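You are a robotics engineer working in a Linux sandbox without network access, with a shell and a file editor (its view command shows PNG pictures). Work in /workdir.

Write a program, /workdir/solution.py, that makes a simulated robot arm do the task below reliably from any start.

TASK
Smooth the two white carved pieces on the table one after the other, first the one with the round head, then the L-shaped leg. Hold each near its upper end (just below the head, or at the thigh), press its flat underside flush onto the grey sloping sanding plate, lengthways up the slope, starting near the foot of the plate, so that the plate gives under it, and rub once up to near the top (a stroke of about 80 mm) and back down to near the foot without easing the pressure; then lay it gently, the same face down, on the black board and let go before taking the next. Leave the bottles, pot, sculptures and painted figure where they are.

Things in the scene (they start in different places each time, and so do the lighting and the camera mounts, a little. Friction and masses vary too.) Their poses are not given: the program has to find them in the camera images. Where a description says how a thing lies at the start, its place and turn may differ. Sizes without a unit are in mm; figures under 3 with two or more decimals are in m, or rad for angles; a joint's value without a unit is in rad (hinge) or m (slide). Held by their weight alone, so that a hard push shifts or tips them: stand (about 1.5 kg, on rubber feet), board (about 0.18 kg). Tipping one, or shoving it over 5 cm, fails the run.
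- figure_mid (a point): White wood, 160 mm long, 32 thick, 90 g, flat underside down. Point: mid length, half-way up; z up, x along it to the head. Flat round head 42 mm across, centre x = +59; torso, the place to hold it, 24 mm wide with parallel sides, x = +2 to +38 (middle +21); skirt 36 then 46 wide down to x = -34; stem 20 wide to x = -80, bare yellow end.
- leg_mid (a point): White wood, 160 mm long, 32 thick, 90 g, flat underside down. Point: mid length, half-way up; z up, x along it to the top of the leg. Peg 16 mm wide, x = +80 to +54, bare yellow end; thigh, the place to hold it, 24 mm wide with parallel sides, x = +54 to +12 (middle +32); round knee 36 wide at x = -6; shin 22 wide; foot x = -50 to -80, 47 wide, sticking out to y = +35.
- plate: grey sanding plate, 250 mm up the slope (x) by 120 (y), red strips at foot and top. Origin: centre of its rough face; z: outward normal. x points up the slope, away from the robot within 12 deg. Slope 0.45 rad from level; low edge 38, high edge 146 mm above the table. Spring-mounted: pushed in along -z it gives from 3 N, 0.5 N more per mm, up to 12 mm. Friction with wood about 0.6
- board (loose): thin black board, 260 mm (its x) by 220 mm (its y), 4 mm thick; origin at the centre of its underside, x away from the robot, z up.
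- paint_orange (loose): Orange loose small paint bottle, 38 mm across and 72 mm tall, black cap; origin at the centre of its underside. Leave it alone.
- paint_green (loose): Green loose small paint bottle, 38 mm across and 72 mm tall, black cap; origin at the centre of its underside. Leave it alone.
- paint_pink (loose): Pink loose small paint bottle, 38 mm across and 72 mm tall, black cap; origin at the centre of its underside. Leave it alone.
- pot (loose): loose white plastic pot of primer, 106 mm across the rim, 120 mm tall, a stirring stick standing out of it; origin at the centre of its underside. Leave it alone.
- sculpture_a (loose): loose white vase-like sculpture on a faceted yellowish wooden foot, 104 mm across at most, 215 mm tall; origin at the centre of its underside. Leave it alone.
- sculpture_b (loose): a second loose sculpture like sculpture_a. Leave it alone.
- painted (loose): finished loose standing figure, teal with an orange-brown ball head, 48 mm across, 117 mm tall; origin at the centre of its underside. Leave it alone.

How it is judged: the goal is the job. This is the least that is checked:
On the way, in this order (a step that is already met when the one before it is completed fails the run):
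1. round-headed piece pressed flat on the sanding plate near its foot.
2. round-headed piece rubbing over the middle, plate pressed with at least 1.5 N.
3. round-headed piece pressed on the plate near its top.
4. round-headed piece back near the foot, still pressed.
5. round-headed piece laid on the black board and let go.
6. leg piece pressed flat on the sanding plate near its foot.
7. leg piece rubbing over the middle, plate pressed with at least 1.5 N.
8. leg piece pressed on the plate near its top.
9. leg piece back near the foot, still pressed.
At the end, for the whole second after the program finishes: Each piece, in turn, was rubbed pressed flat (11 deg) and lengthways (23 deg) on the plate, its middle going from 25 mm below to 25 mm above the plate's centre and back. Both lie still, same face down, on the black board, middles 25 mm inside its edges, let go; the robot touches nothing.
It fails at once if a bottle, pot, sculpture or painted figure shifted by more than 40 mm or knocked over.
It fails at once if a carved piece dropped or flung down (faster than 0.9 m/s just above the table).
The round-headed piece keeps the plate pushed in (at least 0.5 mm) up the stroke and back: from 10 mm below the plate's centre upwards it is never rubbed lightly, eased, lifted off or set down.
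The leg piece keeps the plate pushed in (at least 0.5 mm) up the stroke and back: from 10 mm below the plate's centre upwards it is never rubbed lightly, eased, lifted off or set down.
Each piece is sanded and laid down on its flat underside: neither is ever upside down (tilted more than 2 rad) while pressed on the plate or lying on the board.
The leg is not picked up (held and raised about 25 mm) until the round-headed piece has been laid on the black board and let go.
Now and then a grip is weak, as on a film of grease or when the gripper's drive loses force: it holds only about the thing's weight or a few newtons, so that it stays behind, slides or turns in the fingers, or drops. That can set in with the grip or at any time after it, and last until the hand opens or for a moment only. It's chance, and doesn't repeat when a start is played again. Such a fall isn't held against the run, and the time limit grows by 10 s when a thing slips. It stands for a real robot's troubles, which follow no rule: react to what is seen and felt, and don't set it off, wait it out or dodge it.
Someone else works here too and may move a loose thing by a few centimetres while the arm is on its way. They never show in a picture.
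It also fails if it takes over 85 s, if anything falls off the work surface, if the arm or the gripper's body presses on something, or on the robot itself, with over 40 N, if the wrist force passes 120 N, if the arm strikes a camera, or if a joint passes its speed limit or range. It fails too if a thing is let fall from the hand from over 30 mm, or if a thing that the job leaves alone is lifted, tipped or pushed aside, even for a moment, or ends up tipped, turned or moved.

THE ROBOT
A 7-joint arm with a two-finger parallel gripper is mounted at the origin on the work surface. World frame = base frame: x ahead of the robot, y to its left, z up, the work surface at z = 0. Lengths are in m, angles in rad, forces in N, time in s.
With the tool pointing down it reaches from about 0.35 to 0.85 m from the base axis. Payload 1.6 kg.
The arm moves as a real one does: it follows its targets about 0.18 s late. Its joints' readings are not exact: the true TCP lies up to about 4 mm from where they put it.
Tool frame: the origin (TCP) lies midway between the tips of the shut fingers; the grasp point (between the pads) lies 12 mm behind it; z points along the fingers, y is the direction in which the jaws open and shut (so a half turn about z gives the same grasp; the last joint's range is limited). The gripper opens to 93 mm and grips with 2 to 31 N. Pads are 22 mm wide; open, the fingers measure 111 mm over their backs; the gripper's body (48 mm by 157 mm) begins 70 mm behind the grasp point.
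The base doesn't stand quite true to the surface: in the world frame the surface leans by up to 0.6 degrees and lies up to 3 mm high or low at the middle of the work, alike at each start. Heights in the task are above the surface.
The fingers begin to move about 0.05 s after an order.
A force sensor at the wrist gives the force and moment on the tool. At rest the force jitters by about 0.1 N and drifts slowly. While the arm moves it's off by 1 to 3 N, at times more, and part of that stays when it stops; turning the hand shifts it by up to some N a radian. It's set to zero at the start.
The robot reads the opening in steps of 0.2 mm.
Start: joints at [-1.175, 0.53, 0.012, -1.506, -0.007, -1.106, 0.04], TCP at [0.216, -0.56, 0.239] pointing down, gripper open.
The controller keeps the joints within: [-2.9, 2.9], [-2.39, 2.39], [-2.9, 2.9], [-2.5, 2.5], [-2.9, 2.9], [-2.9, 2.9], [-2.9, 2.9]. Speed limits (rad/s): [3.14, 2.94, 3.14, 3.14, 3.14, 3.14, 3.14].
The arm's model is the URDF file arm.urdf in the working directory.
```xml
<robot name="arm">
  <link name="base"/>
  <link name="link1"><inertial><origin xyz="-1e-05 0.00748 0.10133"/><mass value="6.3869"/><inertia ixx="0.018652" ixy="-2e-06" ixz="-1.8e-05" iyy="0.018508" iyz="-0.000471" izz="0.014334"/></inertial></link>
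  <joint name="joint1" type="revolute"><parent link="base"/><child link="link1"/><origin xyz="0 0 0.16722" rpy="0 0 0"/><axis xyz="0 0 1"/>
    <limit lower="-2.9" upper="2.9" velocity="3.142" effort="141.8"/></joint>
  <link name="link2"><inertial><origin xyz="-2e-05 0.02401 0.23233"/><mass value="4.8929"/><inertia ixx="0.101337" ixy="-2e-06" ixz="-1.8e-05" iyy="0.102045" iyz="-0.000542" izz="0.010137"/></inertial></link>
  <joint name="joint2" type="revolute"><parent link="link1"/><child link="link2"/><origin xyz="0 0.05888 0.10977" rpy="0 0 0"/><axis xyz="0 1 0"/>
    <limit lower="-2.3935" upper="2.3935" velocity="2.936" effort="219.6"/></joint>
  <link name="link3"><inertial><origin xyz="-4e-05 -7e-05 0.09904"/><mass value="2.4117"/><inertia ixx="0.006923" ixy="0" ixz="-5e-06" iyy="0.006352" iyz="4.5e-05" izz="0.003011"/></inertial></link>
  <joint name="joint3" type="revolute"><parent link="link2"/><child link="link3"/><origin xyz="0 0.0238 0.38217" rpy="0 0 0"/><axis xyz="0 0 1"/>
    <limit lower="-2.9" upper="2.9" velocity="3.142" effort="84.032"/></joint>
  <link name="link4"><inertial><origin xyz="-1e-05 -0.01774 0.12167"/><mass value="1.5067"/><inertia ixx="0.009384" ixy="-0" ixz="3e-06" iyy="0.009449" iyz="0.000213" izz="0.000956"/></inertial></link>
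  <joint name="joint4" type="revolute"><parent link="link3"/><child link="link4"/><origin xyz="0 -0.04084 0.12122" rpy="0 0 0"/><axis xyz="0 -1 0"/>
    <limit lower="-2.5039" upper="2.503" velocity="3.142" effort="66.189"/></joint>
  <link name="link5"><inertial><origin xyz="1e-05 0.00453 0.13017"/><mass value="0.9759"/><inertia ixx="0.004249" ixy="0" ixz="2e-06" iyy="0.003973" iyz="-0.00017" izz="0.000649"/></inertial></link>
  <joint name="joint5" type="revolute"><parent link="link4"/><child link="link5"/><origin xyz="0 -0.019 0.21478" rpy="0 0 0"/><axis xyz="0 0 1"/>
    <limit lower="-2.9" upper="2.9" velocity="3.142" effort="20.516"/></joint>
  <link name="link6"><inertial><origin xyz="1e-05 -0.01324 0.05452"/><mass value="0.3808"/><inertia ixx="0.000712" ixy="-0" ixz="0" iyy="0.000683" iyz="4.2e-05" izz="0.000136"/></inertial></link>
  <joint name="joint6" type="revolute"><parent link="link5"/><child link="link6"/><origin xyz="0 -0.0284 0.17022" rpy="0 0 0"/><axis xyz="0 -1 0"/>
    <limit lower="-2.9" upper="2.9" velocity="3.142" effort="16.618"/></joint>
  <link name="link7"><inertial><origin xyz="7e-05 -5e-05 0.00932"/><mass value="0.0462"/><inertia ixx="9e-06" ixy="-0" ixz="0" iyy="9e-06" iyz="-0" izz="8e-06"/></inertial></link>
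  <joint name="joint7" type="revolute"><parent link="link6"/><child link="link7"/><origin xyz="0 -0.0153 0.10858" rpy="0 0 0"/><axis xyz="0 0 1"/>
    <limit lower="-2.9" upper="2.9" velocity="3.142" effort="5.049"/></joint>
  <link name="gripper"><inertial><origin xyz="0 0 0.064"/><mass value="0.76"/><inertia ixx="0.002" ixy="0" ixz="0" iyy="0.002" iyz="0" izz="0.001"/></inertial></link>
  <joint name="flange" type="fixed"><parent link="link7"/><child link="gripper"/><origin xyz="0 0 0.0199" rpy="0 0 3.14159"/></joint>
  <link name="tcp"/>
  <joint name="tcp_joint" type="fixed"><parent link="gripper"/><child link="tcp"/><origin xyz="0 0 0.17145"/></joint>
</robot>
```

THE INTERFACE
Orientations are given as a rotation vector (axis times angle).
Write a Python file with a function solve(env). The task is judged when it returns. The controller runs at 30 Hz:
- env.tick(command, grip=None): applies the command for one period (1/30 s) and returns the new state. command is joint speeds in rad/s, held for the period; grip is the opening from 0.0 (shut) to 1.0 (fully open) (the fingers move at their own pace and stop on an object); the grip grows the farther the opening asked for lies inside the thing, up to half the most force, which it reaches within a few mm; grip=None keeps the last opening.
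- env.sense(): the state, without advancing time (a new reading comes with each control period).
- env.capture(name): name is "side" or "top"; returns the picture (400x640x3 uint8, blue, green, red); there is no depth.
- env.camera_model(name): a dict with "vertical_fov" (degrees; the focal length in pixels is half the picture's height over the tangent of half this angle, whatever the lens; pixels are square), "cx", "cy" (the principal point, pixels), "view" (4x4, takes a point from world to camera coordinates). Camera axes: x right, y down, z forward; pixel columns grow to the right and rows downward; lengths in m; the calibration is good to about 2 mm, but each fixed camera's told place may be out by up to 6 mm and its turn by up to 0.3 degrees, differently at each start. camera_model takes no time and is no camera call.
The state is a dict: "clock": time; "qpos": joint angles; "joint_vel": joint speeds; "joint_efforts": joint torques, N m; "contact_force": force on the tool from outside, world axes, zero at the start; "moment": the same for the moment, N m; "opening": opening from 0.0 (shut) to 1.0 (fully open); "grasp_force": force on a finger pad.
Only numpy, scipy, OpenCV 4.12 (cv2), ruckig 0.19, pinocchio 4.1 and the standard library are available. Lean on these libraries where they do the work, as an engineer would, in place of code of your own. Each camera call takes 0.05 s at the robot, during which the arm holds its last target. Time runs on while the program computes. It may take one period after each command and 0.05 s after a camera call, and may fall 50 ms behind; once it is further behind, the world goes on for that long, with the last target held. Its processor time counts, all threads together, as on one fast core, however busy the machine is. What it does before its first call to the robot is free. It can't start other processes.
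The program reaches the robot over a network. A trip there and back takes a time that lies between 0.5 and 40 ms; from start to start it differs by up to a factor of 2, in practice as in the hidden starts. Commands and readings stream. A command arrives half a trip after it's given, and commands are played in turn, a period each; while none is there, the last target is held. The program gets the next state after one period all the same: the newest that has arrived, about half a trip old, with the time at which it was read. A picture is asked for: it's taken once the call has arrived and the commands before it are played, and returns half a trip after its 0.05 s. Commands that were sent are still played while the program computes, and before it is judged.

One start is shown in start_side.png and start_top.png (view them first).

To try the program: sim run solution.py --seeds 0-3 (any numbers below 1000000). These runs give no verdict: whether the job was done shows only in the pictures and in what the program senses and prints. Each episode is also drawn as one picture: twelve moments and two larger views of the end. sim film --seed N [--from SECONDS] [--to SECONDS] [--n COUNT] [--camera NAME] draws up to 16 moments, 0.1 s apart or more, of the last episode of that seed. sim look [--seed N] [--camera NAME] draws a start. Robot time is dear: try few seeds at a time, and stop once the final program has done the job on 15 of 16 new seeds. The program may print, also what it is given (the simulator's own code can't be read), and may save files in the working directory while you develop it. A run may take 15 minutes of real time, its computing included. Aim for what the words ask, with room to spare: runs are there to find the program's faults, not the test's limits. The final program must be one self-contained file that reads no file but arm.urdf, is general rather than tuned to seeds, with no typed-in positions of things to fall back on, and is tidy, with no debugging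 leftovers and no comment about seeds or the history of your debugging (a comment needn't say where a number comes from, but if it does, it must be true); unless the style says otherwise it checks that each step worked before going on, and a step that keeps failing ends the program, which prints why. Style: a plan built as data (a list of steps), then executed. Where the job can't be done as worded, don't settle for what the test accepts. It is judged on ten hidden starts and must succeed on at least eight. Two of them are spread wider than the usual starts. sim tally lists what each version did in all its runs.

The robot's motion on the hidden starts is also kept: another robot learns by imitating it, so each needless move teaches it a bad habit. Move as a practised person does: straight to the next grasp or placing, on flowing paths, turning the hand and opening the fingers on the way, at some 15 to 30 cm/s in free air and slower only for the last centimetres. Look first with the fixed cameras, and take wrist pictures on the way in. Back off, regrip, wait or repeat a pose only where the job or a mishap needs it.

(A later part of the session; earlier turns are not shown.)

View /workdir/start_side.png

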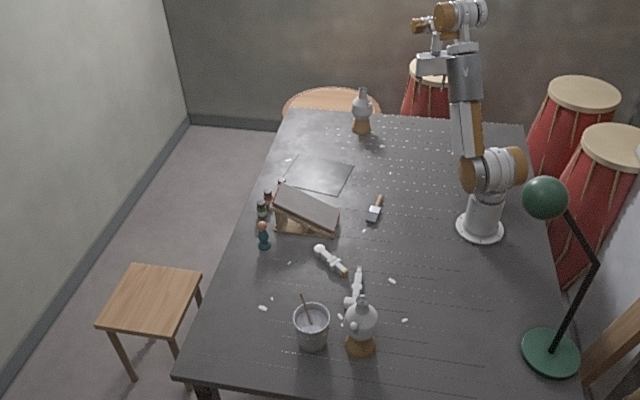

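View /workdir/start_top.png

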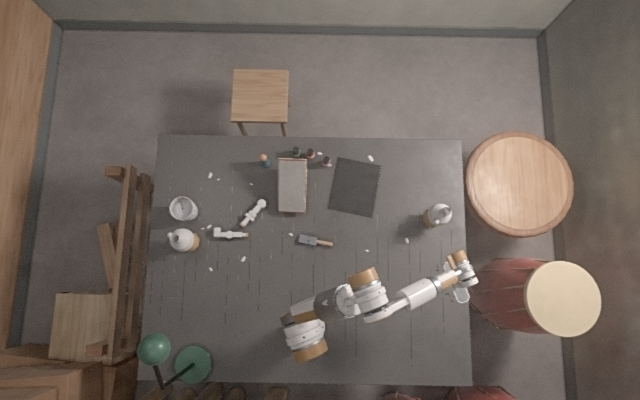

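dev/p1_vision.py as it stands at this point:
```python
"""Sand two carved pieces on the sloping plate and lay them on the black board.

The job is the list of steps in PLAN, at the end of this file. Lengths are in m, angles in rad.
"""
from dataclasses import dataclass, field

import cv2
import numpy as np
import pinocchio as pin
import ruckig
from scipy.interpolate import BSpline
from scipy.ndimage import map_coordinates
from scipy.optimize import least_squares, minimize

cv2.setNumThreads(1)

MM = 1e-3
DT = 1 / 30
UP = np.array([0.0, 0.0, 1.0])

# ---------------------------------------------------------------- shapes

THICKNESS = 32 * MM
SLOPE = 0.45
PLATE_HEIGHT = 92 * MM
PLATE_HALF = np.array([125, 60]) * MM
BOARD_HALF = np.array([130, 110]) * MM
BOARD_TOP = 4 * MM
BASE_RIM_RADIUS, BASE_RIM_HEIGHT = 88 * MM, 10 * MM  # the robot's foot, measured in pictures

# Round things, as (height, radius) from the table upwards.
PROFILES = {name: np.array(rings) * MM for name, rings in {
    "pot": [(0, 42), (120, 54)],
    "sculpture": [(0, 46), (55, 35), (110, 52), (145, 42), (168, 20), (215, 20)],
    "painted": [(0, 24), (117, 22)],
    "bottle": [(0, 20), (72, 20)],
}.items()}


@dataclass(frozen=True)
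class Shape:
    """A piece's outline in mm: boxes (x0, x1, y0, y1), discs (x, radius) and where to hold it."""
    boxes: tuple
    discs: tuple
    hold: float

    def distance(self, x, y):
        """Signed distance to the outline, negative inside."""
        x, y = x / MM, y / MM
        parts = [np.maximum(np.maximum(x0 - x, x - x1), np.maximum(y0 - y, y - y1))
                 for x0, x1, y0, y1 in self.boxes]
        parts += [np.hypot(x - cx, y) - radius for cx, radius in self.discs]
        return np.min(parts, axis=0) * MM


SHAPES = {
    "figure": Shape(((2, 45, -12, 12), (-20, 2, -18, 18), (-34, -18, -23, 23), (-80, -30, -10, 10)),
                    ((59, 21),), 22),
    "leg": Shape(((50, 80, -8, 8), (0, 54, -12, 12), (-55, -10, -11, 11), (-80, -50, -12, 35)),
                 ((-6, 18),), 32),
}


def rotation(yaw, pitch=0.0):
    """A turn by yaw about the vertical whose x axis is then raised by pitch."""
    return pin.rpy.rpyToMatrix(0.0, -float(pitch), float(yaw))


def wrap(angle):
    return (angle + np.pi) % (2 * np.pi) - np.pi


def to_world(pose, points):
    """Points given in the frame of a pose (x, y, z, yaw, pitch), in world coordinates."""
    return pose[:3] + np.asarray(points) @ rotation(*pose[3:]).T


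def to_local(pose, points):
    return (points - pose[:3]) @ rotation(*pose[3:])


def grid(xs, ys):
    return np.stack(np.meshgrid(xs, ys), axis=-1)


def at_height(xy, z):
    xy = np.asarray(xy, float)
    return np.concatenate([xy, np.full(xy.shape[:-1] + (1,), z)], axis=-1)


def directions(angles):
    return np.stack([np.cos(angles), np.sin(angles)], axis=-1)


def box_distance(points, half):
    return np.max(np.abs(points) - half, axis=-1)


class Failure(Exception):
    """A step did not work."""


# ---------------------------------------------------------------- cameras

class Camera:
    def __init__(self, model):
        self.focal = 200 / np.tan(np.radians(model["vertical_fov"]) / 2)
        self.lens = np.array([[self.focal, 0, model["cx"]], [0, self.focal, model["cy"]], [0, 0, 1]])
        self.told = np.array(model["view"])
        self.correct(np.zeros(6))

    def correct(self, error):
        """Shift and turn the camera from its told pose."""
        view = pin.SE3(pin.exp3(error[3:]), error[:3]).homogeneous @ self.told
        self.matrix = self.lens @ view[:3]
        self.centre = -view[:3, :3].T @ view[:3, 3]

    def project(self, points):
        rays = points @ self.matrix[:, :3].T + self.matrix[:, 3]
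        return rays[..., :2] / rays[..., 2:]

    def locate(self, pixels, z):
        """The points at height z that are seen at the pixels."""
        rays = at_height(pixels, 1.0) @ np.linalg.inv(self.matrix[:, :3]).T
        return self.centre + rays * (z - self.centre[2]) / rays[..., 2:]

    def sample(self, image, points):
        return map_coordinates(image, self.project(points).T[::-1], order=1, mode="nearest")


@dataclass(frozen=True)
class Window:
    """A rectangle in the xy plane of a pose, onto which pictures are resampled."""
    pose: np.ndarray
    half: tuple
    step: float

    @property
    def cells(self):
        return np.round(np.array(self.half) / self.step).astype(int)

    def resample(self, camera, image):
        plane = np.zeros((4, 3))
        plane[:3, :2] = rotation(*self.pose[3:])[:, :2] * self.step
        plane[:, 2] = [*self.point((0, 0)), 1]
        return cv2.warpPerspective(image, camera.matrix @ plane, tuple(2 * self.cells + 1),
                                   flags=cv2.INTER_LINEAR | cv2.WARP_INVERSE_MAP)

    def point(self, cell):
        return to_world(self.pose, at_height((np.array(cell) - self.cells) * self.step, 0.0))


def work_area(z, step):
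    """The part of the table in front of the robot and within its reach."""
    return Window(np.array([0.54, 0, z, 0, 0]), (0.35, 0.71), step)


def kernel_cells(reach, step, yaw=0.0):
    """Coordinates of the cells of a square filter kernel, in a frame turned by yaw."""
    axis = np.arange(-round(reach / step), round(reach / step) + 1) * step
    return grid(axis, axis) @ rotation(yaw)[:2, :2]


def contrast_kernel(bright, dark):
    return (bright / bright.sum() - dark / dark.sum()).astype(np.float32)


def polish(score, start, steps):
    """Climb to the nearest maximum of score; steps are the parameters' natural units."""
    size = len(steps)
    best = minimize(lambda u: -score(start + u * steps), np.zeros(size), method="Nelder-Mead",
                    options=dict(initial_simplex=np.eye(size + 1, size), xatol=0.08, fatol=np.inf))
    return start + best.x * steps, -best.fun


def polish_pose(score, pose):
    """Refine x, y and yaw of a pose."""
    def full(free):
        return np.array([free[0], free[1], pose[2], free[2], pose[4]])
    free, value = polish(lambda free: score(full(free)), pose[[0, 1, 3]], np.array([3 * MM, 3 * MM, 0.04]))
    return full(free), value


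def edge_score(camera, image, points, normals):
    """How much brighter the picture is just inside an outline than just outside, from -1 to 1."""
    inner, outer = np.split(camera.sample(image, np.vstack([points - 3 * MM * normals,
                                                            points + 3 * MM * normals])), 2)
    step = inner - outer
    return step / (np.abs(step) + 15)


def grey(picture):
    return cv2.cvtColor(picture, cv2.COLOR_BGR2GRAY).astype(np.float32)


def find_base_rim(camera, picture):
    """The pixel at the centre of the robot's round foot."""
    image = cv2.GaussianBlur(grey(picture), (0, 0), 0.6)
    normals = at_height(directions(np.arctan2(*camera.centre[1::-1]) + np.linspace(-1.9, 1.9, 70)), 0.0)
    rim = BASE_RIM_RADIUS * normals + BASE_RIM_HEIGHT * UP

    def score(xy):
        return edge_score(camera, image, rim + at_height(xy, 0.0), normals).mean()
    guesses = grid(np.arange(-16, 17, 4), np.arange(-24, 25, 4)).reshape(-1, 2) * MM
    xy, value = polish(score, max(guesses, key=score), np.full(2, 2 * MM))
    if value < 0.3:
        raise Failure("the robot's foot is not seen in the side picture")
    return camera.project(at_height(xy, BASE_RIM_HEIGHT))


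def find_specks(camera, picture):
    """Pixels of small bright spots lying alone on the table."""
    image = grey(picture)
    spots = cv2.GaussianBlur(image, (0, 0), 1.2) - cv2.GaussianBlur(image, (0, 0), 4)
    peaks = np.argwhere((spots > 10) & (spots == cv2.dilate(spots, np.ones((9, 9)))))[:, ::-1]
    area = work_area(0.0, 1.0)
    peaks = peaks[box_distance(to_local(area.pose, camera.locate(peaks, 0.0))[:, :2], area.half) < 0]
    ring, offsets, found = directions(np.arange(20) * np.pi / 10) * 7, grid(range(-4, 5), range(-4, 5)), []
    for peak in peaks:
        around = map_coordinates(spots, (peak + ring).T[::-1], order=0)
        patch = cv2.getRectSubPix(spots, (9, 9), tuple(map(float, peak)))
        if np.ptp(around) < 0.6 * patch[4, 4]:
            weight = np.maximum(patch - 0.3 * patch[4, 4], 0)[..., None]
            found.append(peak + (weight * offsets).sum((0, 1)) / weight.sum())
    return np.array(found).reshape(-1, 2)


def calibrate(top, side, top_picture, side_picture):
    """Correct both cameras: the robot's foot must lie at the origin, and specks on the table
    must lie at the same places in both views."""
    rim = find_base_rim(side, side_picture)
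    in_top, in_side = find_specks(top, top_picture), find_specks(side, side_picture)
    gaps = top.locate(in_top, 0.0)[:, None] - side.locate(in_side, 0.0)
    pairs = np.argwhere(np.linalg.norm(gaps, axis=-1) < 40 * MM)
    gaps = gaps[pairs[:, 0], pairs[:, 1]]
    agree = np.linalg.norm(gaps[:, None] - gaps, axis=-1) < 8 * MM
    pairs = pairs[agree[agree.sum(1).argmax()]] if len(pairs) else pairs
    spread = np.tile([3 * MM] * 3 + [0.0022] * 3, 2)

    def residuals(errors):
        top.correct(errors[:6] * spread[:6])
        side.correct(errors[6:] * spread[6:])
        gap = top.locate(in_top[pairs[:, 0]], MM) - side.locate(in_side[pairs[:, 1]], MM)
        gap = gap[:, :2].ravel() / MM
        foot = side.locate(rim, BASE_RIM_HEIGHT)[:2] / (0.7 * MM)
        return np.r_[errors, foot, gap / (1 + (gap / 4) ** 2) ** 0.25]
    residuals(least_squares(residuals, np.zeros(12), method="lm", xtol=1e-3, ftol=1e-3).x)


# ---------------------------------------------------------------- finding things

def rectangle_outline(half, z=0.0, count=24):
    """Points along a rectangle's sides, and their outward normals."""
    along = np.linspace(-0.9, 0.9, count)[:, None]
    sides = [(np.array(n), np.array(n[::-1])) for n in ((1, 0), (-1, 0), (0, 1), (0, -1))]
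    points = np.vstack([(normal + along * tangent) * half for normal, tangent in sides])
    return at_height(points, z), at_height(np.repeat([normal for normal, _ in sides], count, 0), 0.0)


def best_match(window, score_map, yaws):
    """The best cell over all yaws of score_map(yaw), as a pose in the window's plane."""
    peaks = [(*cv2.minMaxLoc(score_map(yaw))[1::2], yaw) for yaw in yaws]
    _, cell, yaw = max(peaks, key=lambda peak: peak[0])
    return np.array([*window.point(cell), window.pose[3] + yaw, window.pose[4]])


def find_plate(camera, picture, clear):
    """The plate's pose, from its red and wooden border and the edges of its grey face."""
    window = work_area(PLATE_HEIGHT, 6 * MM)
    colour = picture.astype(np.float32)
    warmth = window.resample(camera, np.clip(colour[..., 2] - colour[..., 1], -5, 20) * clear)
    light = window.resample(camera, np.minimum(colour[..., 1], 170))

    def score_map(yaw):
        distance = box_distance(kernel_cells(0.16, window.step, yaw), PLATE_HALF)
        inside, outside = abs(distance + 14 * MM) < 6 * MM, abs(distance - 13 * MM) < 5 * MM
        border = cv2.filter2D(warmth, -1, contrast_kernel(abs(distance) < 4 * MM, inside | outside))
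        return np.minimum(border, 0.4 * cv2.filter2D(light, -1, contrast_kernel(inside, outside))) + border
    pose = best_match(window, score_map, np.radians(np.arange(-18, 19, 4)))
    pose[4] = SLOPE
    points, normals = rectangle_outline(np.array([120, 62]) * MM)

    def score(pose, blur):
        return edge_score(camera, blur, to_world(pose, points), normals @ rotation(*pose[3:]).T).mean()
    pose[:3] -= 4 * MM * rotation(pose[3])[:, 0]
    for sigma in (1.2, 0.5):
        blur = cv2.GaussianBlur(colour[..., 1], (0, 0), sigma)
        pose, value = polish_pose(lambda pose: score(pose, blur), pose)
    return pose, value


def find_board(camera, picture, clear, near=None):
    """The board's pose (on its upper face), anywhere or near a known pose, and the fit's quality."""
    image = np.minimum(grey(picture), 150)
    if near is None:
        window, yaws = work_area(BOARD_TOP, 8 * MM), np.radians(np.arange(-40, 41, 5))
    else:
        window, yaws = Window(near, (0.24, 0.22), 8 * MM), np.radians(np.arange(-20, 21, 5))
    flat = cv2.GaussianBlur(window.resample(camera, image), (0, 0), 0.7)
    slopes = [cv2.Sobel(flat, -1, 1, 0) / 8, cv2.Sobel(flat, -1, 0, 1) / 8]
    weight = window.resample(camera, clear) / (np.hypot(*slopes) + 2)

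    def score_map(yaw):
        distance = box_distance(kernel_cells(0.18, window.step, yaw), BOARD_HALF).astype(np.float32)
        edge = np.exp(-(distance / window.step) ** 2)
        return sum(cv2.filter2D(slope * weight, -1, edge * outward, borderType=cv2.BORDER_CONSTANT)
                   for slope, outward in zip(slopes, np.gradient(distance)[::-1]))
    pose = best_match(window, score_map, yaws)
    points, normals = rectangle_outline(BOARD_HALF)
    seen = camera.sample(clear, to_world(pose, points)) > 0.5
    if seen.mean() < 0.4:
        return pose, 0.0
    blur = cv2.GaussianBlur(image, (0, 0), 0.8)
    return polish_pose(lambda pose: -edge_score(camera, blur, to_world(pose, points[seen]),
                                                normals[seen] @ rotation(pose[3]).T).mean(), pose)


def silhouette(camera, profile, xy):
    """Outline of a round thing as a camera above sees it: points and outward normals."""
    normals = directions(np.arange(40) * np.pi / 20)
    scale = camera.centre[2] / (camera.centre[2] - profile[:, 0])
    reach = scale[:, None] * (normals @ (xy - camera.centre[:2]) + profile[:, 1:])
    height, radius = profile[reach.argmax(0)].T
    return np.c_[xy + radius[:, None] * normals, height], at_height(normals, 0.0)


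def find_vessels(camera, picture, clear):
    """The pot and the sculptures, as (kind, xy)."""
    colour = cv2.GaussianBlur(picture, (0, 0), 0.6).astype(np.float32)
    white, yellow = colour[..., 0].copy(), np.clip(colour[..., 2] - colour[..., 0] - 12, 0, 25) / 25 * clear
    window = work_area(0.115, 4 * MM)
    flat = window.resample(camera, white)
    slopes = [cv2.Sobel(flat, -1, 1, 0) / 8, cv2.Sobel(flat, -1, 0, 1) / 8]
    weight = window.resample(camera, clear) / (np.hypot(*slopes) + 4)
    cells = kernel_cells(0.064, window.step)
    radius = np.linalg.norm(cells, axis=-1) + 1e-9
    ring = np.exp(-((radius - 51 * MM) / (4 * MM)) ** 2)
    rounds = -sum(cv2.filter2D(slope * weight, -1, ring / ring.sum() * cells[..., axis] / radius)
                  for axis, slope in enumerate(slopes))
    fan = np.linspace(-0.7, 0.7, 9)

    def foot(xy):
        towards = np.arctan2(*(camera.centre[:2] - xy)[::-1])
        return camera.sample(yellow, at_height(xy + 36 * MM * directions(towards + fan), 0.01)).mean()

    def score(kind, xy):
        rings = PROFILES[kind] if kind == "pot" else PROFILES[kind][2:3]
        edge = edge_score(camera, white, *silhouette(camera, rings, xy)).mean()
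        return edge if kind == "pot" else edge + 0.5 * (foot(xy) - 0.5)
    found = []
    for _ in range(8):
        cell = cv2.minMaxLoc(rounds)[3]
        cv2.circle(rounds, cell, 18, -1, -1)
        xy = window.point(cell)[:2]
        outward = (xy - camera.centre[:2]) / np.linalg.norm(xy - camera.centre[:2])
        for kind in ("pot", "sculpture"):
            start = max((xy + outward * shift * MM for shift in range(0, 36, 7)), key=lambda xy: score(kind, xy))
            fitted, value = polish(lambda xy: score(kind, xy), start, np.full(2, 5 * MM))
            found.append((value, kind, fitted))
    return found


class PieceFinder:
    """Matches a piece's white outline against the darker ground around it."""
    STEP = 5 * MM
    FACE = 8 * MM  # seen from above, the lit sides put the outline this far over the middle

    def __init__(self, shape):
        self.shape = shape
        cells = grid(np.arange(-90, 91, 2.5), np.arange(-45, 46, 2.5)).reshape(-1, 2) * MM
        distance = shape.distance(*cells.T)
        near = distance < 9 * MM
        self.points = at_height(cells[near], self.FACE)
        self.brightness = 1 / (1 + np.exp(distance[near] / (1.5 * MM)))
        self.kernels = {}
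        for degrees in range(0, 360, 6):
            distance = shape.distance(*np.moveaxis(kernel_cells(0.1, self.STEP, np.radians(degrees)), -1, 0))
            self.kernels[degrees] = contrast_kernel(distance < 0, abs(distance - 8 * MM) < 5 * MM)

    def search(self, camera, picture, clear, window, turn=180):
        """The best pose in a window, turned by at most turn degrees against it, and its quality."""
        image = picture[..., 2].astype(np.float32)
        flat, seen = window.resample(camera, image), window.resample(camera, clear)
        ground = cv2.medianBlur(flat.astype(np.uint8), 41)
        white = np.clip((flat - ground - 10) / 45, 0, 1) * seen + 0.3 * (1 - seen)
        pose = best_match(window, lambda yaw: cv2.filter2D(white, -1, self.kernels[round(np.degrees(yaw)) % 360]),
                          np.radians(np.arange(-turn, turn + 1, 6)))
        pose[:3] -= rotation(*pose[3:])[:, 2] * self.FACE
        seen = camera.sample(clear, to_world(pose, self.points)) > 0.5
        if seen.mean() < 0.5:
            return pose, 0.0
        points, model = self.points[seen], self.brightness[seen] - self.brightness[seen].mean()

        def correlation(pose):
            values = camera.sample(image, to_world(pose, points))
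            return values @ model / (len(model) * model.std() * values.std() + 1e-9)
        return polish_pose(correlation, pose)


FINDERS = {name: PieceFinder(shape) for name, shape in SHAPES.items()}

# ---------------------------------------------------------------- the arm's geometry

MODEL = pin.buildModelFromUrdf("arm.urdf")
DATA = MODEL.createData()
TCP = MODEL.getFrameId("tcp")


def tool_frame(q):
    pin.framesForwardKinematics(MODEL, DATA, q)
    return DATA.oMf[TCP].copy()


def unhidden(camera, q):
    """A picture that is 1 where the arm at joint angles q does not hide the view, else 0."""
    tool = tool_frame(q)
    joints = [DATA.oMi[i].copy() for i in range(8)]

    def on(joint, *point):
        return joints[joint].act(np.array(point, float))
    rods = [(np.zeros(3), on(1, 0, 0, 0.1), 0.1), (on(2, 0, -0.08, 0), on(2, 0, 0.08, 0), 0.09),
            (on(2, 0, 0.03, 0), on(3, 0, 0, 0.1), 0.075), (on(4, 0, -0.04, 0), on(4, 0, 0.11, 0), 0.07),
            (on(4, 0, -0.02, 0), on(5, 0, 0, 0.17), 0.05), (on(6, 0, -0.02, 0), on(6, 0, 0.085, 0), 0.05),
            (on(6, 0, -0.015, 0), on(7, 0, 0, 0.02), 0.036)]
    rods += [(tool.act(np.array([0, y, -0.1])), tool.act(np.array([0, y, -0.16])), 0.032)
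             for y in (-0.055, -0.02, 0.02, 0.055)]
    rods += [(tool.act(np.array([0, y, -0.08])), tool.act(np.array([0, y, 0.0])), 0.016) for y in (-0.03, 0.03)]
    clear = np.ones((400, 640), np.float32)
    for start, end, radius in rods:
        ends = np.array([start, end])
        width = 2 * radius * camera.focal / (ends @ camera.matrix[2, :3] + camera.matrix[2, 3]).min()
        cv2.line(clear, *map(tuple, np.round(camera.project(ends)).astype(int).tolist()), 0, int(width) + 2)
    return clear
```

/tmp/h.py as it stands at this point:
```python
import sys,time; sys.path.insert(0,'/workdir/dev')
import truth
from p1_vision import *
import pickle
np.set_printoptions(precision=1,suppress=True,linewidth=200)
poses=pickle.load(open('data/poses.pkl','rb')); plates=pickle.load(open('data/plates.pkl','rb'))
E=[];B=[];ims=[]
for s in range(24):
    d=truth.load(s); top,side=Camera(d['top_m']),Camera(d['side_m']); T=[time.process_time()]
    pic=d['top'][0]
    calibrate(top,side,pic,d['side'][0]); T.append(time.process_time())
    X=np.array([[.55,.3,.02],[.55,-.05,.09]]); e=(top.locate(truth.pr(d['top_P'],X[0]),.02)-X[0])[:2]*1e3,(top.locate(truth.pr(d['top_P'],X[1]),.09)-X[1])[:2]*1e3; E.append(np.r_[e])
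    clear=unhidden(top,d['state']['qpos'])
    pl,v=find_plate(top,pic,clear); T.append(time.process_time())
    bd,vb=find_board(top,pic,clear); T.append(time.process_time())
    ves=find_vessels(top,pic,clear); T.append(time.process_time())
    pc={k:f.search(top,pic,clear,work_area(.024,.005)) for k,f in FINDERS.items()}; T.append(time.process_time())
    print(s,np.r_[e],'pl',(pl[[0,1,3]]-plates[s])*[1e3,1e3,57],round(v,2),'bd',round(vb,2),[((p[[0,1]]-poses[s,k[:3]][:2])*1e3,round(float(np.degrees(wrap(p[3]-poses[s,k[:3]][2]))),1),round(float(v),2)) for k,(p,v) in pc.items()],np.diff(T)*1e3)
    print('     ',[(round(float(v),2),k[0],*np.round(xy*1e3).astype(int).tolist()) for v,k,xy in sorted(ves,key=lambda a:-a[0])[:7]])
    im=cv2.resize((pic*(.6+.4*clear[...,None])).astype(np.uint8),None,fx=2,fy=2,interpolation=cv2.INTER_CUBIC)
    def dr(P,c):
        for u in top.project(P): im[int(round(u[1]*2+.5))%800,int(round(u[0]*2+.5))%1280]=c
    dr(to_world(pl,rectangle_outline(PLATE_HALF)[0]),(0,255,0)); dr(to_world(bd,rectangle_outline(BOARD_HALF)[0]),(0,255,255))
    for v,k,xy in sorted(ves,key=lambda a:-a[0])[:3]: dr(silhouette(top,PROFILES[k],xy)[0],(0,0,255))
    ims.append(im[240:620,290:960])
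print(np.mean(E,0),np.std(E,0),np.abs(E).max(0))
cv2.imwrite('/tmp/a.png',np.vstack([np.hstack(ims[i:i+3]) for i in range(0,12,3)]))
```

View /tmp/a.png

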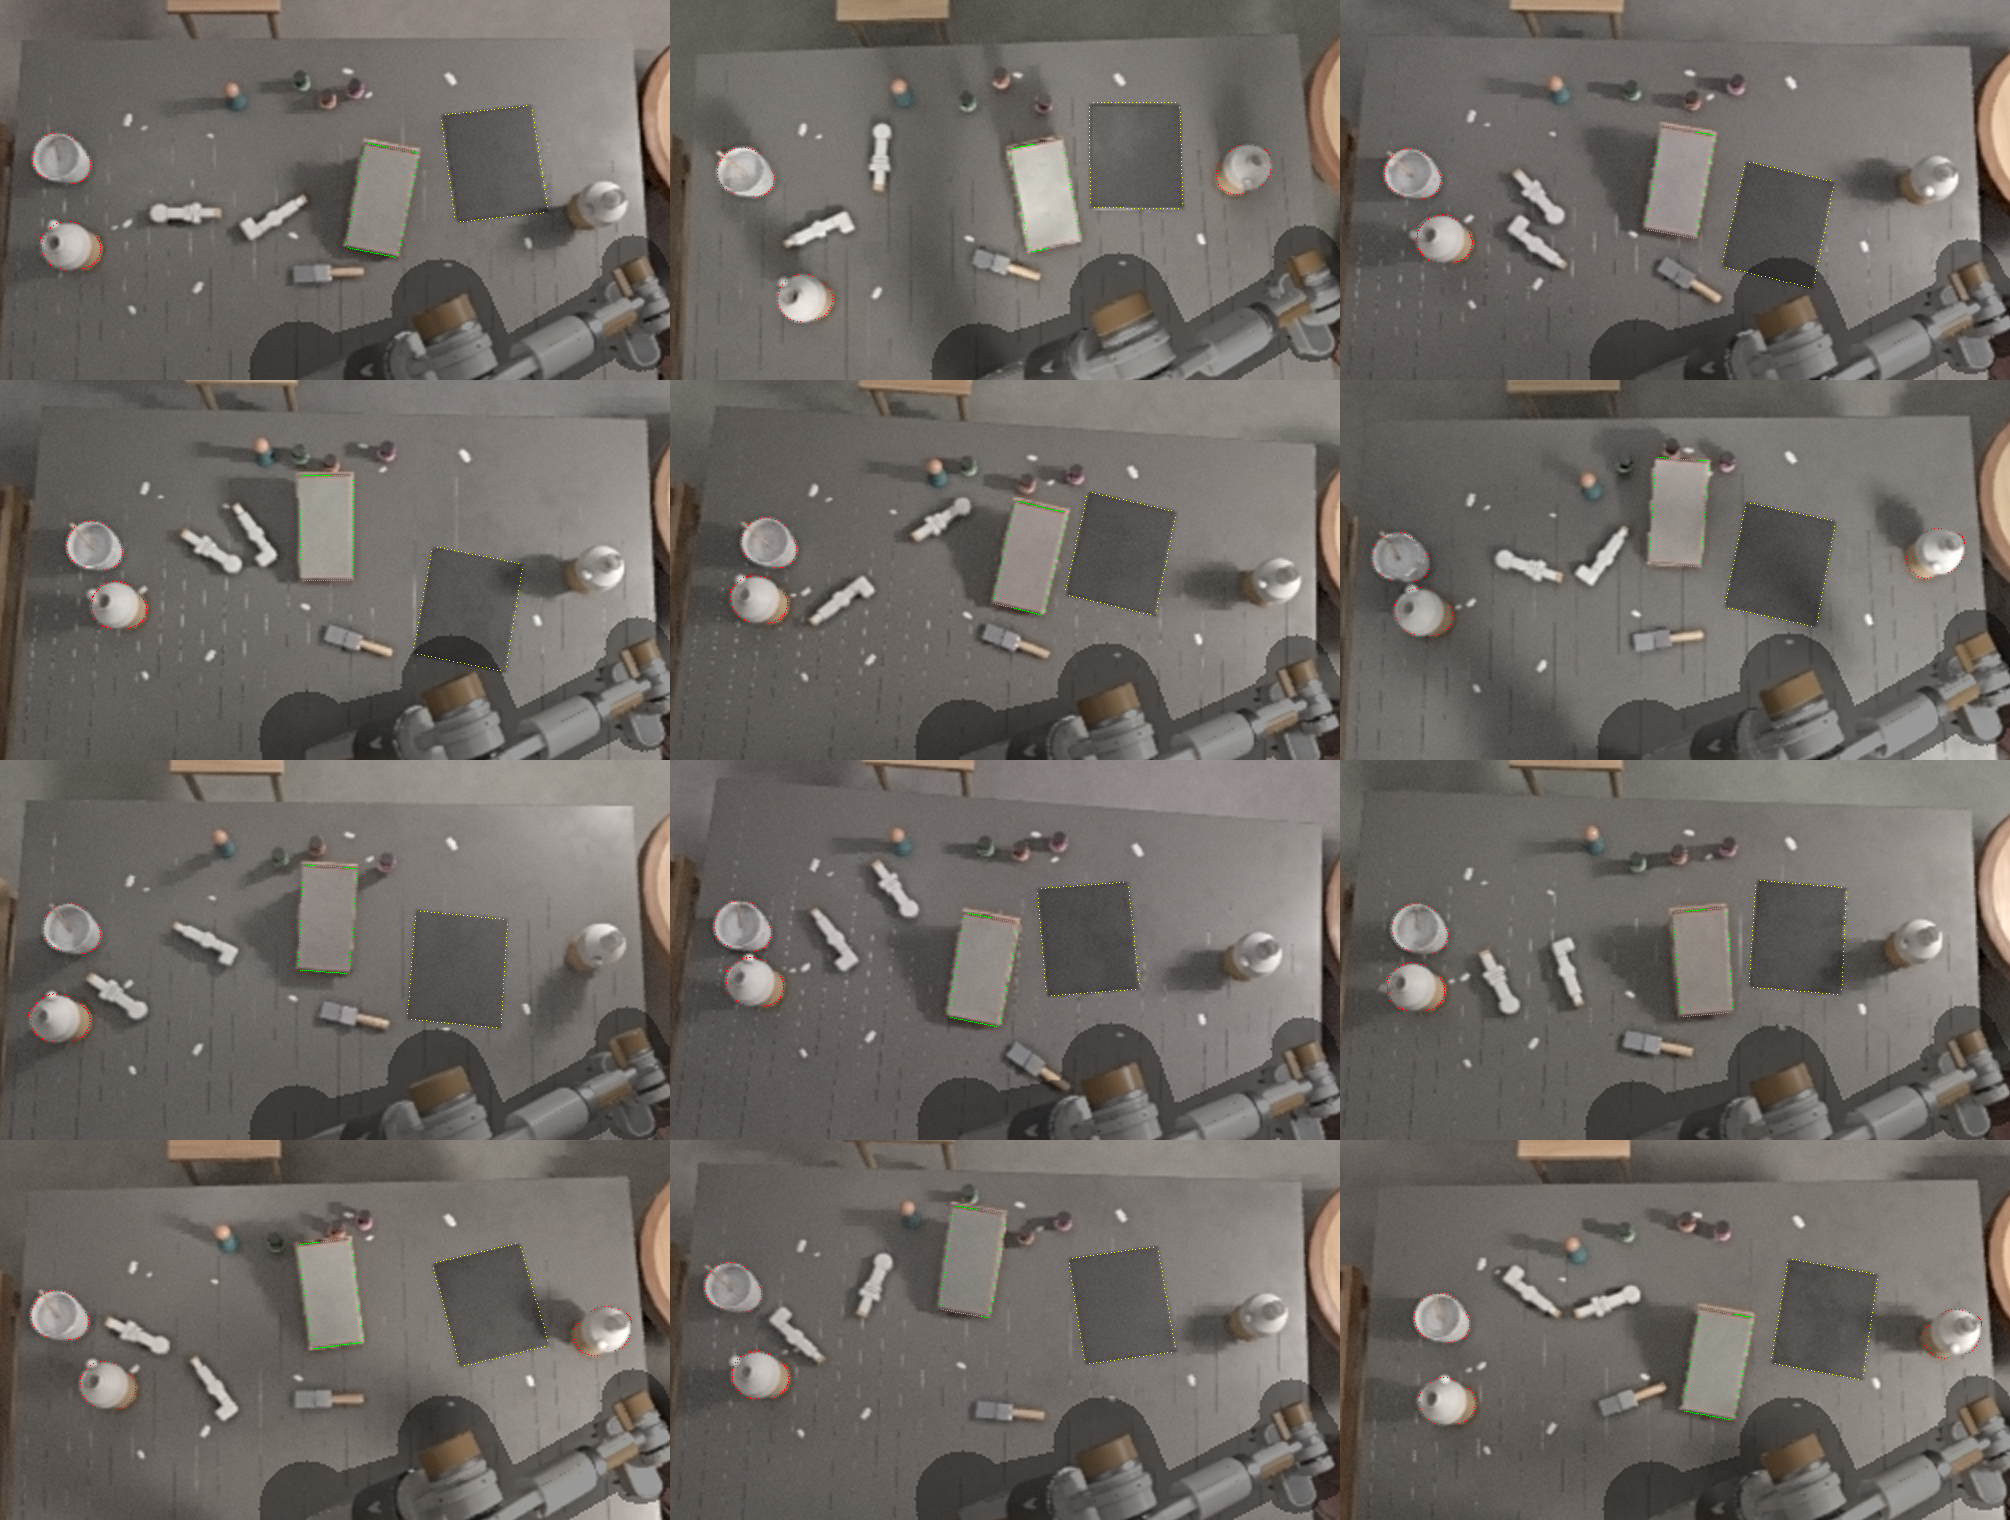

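```bash
cd /workdir; python3 - <<'E'
s=open('dev/p1_vision.py').read()
s=s.replace("88 * MM, 10 * MM","88 * MM, 9 * MM")
a=s.index('def find_vessels'); b=s.index('class PieceFinder')
s=s[:a]+'''def peaks(image, count, spacing):
    """The cells of an image's highest, well separated maxima."""
    image = image.copy()
    for _ in range(count):
        _, value, _, cell = cv2.minMaxLoc(image)
        cv2.circle(image, cell, spacing, -1e3, -1)
        yield cell, value


def find_bystanders(camera, picture, clear, plate):
    """The pot, sculptures, painted figure and bottles that are in view, as (kind, xy)."""
    blue, green, red = cv2.split(cv2.GaussianBlur(picture, (0, 0), 0.6).astype(np.float32))
    stand = camera.project(to_world(plate, rectangle_outline(PLATE_HALF + 22 * MM)[0]))
    clear = cv2.fillConvexPoly(clear.copy(), cv2.convexHull(stand.astype(np.int32)), 0)
    yellow = np.clip((np.minimum(red - blue, 2.5 * (green - blue)) - 12) / 20, 0, 1) * clear

    def spots(feature, height, size, count):
        window = work_area(height, 5 * MM)
        flat = cv2.GaussianBlur(window.resample(camera, feature * clear), (0, 0), size / window.step)
        return [(window.point(cell)[:2], value) for cell, value in peaks(flat, count, round(0.006 / MM + 3 * size / window.step))]

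    def outward(xy):
        return np.arctan2(*(xy - camera.centre[:2])[::-1])

    def pot_score(xy):
        return edge_score(camera, blue, *silhouette(camera, PROFILES["pot"], xy)).mean()

    def sculpture_score(xy):
        bulb, normals = silhouette(camera, PROFILES["sculpture"][2:3], xy)
        foot = at_height(xy - 37 * MM * directions(outward(xy) + np.linspace(-0.9, 0.9, 11)), 0.01)
        return (edge_score(camera, blue, bulb, normals).mean() + 0.6 * camera.sample(yellow, foot).mean()
                - camera.sample(yellow, bulb - 10 * MM * normals).mean())

    def fits(score, starts):
        return sorted((polish(score, xy, np.full(2, 7 * MM)) for xy in starts), key=lambda fit: -fit[1])

    def apart(xy, gap):
        return all(np.linalg.norm(xy - other) > gap for _, other in found)
    found = []
    feet = [xy + 30 * MM * directions(outward(xy)) for xy, _ in spots(yellow, 0.015, 12 * MM, 5)]
    found += [("sculpture", xy) for xy, value in fits(sculpture_score, feet)[:2] if value > 0.45]
    lighter = np.clip(blue - cv2.medianBlur(picture[..., 0].copy(), 61), 0, 30)
    blobs = [xy for xy, _ in spots(lighter, 0.07, 25 * MM, 6) if apart(xy, 0.07)]
    found += [("pot", xy) for xy, value in fits(pot_score, blobs)[:1] if value > 0.45]
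    found += [("painted", xy) for xy, value in spots(blue + green - 2 * red, 0.035, 10 * MM, 1) if value > 10]
    found += [("bottle", xy) for xy, value in spots(np.abs(red + blue - 2 * green), 0.04, 10 * MM, 5)
              if value > 7 and apart(xy, 0.045)]
    return found


'''+s[b:]
s=s.replace("    peaks = [(*cv2.minMaxLoc(score_map(yaw))[1::2], yaw) for yaw in yaws]\n    _, cell, yaw = max(peaks, key=lambda peak: peak[0])","    _, cell, yaw = max((*cv2.minMaxLoc(score_map(yaw))[1::2], yaw) for yaw in yaws)")
s=s.replace("peaks = np.argwhere","tops = np.argwhere").replace("peaks = peaks[box_distance(to_local(area.pose, camera.locate(peaks, 0.0))","tops = tops[box_distance(to_local(area.pose, camera.locate(tops, 0.0))").replace("for peak in peaks:","for peak in tops:")
s=s.replace("round(0.006 / MM + 3 * size / window.step)","round(4 * size / window.step)")
s=s.replace("on(4, 0, -0.04, 0), on(4, 0, 0.11, 0), 0.07)","on(4, 0, 0.0, 0), on(4, 0, 0.09, 0), 0.07)").replace("on(2, 0, -0.08, 0), on(2, 0, 0.08, 0), 0.09)","on(2, 0, -0.09, 0), on(2, 0, 0.04, 0), 0.09)")
open('dev/p1_vision.py','w').write(s)
s=open('/tmp/h.py').read()
s=s.replace("find_vessels(top,pic,clear)","find_bystanders(top,pic,clear,pl)").replace("""[(round(float(v),2),k[0],*np.round(xy*1e3).astype(int).tolist()) for v,k,xy in sorted(ves,key=lambda a:-a[0])[:7]]""","[(k[:2],*np.round(xy*1e3).astype(int).tolist()) for k,xy in ves],np.diff(T)*1e3").replace("for v,k,xy in sorted(ves,key=lambda a:-a[0])[:3]","for k,xy in ves").replace("    print(s,np.r_[e]","    if 0: print(s,np.r_[e]").replace("range(0,12,3)","range(12,24,3)")
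open('/tmp/h.py','w').write(s)
E
OMP_NUM_THREADS=1 python3 /tmp/h.py
```

View /tmp/a.png

```text
      [('sc', 391, 579), ('sc', 391, 580), ('po', 588, 608), ('pa', 730, 210), ('bo', 755, -65), ('bo', 730, -5), ('bo', 775, 60)] [ 19.7  37.3  39.4  36.8 236.2]
      [('sc', 290, 452), ('sc', 550, -559), ('po', 579, 591), ('pa', 755, 225), ('bo', 720, -105), ('bo', 735, 70), ('bo', 790, -10)] [ 18.3  35.5  39.5  31.3 235.8]
      [('sc', 392, 508), ('sc', 548, -610), ('po', 540, 586), ('pa', 740, 260), ('bo', 770, -165), ('bo', 730, -60), ('bo', 750, 85)] [ 17.9  37.3  40.7  31.5 240. ]
      [('sc', 405, 506), ('sc', 405, 505), ('po', 540, 567), ('pa', 770, 185), ('bo', 785, -110), ('bo', 775, 95)] [ 17.1  37.   41.   40.7 233.2]
      [('sc', 415, 559), ('sc', 415, 559), ('po', 545, 546), ('pa', 735, 170), ('bo', 760, -155), ('bo', 765, 100), ('bo', 735, -45)] [ 17.1  34.8  39.6  33.8 231. ]
      [('sc', 420, 562), ('sc', 541, -609), ('po', 544, 616), ('pa', 700, 180), ('bo', 765, -135), ('bo', 765, 110)] [ 16.3  34.8  40.9  36.2 235.1]
      [('sc', 362, 604), ('sc', 362, 604), ('po', 565, 586), ('pa', 770, 240), ('bo', 735, -140), ('bo', 745, 110), ('bo', 775, 20)] [ 17.3  37.9  40.3  33.  237.4]
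      [('sc', 395, 566), ('sc', 542, -563), ('po', 519, 607), ('pa', 745, 270), ('bo', 785, -100), ('bo', 755, -20), ('bo', 760, 70)] [ 17.2  37.2  40.1  31.7 232.8]
      [('sc', 415, 563), ('sc', 546, -579), ('po', 547, 559), ('pa', 765, 170), ('bo', 765, -145), ('bo', 720, 70), ('bo', 745, -30)] [ 16.5  35.6  40.3  34.5 231.8]
      [('sc', 408, 518), ('sc', 503, -623), ('po', 567, 628), ('pa', 740, 240), ('bo', 780, -85), ('bo', 730, 130)] [ 20.   36.1  39.2  31.1 230.8]
      [('sc', 377, 537), ('sc', 377, 537), ('po', 577, 611), ('pa', 760, 205), ('bo', 760, -155), ('bo', 725, -70)] [ 17.4  36.4  40.4  35.9 240.5]
      [('sc', 358, 532), ('sc', 505, -633), ('po', 549, 547), ('pa', 705, 240), ('bo', 755, -110), ('bo', 755, 120), ('bo', 780, -25)] [ 22.8  41.5  45.3  36.3 255.5]
      [('sc', 475, -632), ('sc', 475, -631), ('po', 552, 575), ('pa', 750, 210), ('bo', 800, -100), ('bo', 730, 140)] [ 18.6  39.4  43.9  38.3 262.2]
      [('sc', 361, 540), ('sc', 523, -591), ('po', 532, 581), ('pa', 730, 260), ('bo', 795, -160), ('bo', 765, 110), ('bo', 750, 15)] [ 22.2  41.1  44.8  37.  255.1]
      [('sc', 373, 538), ('sc', 490, -642), ('po', 562, 590), ('pa', 765, 250), ('bo', 755, -115), ('bo', 795, 115), ('bo', 730, -20)] [ 20.   41.2  42.3  38.1 256.2]
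      [('sc', 374, 530), ('sc', 511, -584), ('po', 551, 619), ('pa', 725, 195), ('bo', 745, -125), ('bo', 775, -50), ('bo', 790, 95)] [ 19.1  38.   42.4  32.5 257.5]
      [('sc', 429, 556), ('sc', 541, -610), ('po', 560, 571), ('pa', 765, 185), ('bo', 745, 75), ('bo', 780, -130), ('bo', 785, 5)] [ 21.4  39.8  47.1  39.3 257. ]
      [('sc', 370, 560), ('sc', 529, -601), ('po', 574, 588), ('pa', 725, 220), ('bo', 745, -105), ('bo', 765, -40), ('bo', 765, 120)] [ 21.9  42.1  47.2  38.9 250.7]
      [('sc', 435, 510), ('sc', 451, -627), ('po', 588, 544), ('pa', 755, 190), ('bo', 715, -110), ('bo', 760, 95), ('bo', 725, -40)] [ 21.4  39.6  42.9  35.3 248.9]
      [('sc', 416, 549), ('sc', 416, 549), ('po', 575, 591), ('pa', 700, 255), ('bo', 775, -150), ('bo', 770, 130), ('bo', 740, 280), ('bo', 740, -40)] [ 20.8  39.3  44.9  37.1 252.5]
      [('sc', 370, 542), ('sc', 370, 543), ('po', 535, 566), ('pa', 760, 215), ('bo', 750, -125), ('bo', 745, -60), ('bo', 775, 95)] [ 20.5  41.6  42.3  37.8 259.9]
      [('sc', 429, 571), ('sc', 476, -595), ('po', 575, 583), ('pa', 715, 210), ('bo', 770, -125), ('bo', 785, -10), ('bo', 775, 95)] [ 24.   43.6  42.2  34.  255.9]
      [('sc', 390, 512), ('sc', 502, -564), ('po', 528, 575), ('pa', 715, 265), ('bo', 775, -125), ('bo', 755, 120), ('bo', 665, 115)] [ 18.3  39.1  43.1  36.4 259.2]
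      [('sc', 390, 518), ('sc', 460, -549), ('po', 549, 550), ('pa', 725, 210), ('bo', 760, 55)] [ 21.8  44.4  46.5  41.3 248.5]
[-0.2  2.1 -0.3  2.6] [0.6 1.4 0.8 1.6] [1.3 5.1 2.1 6.2]
```

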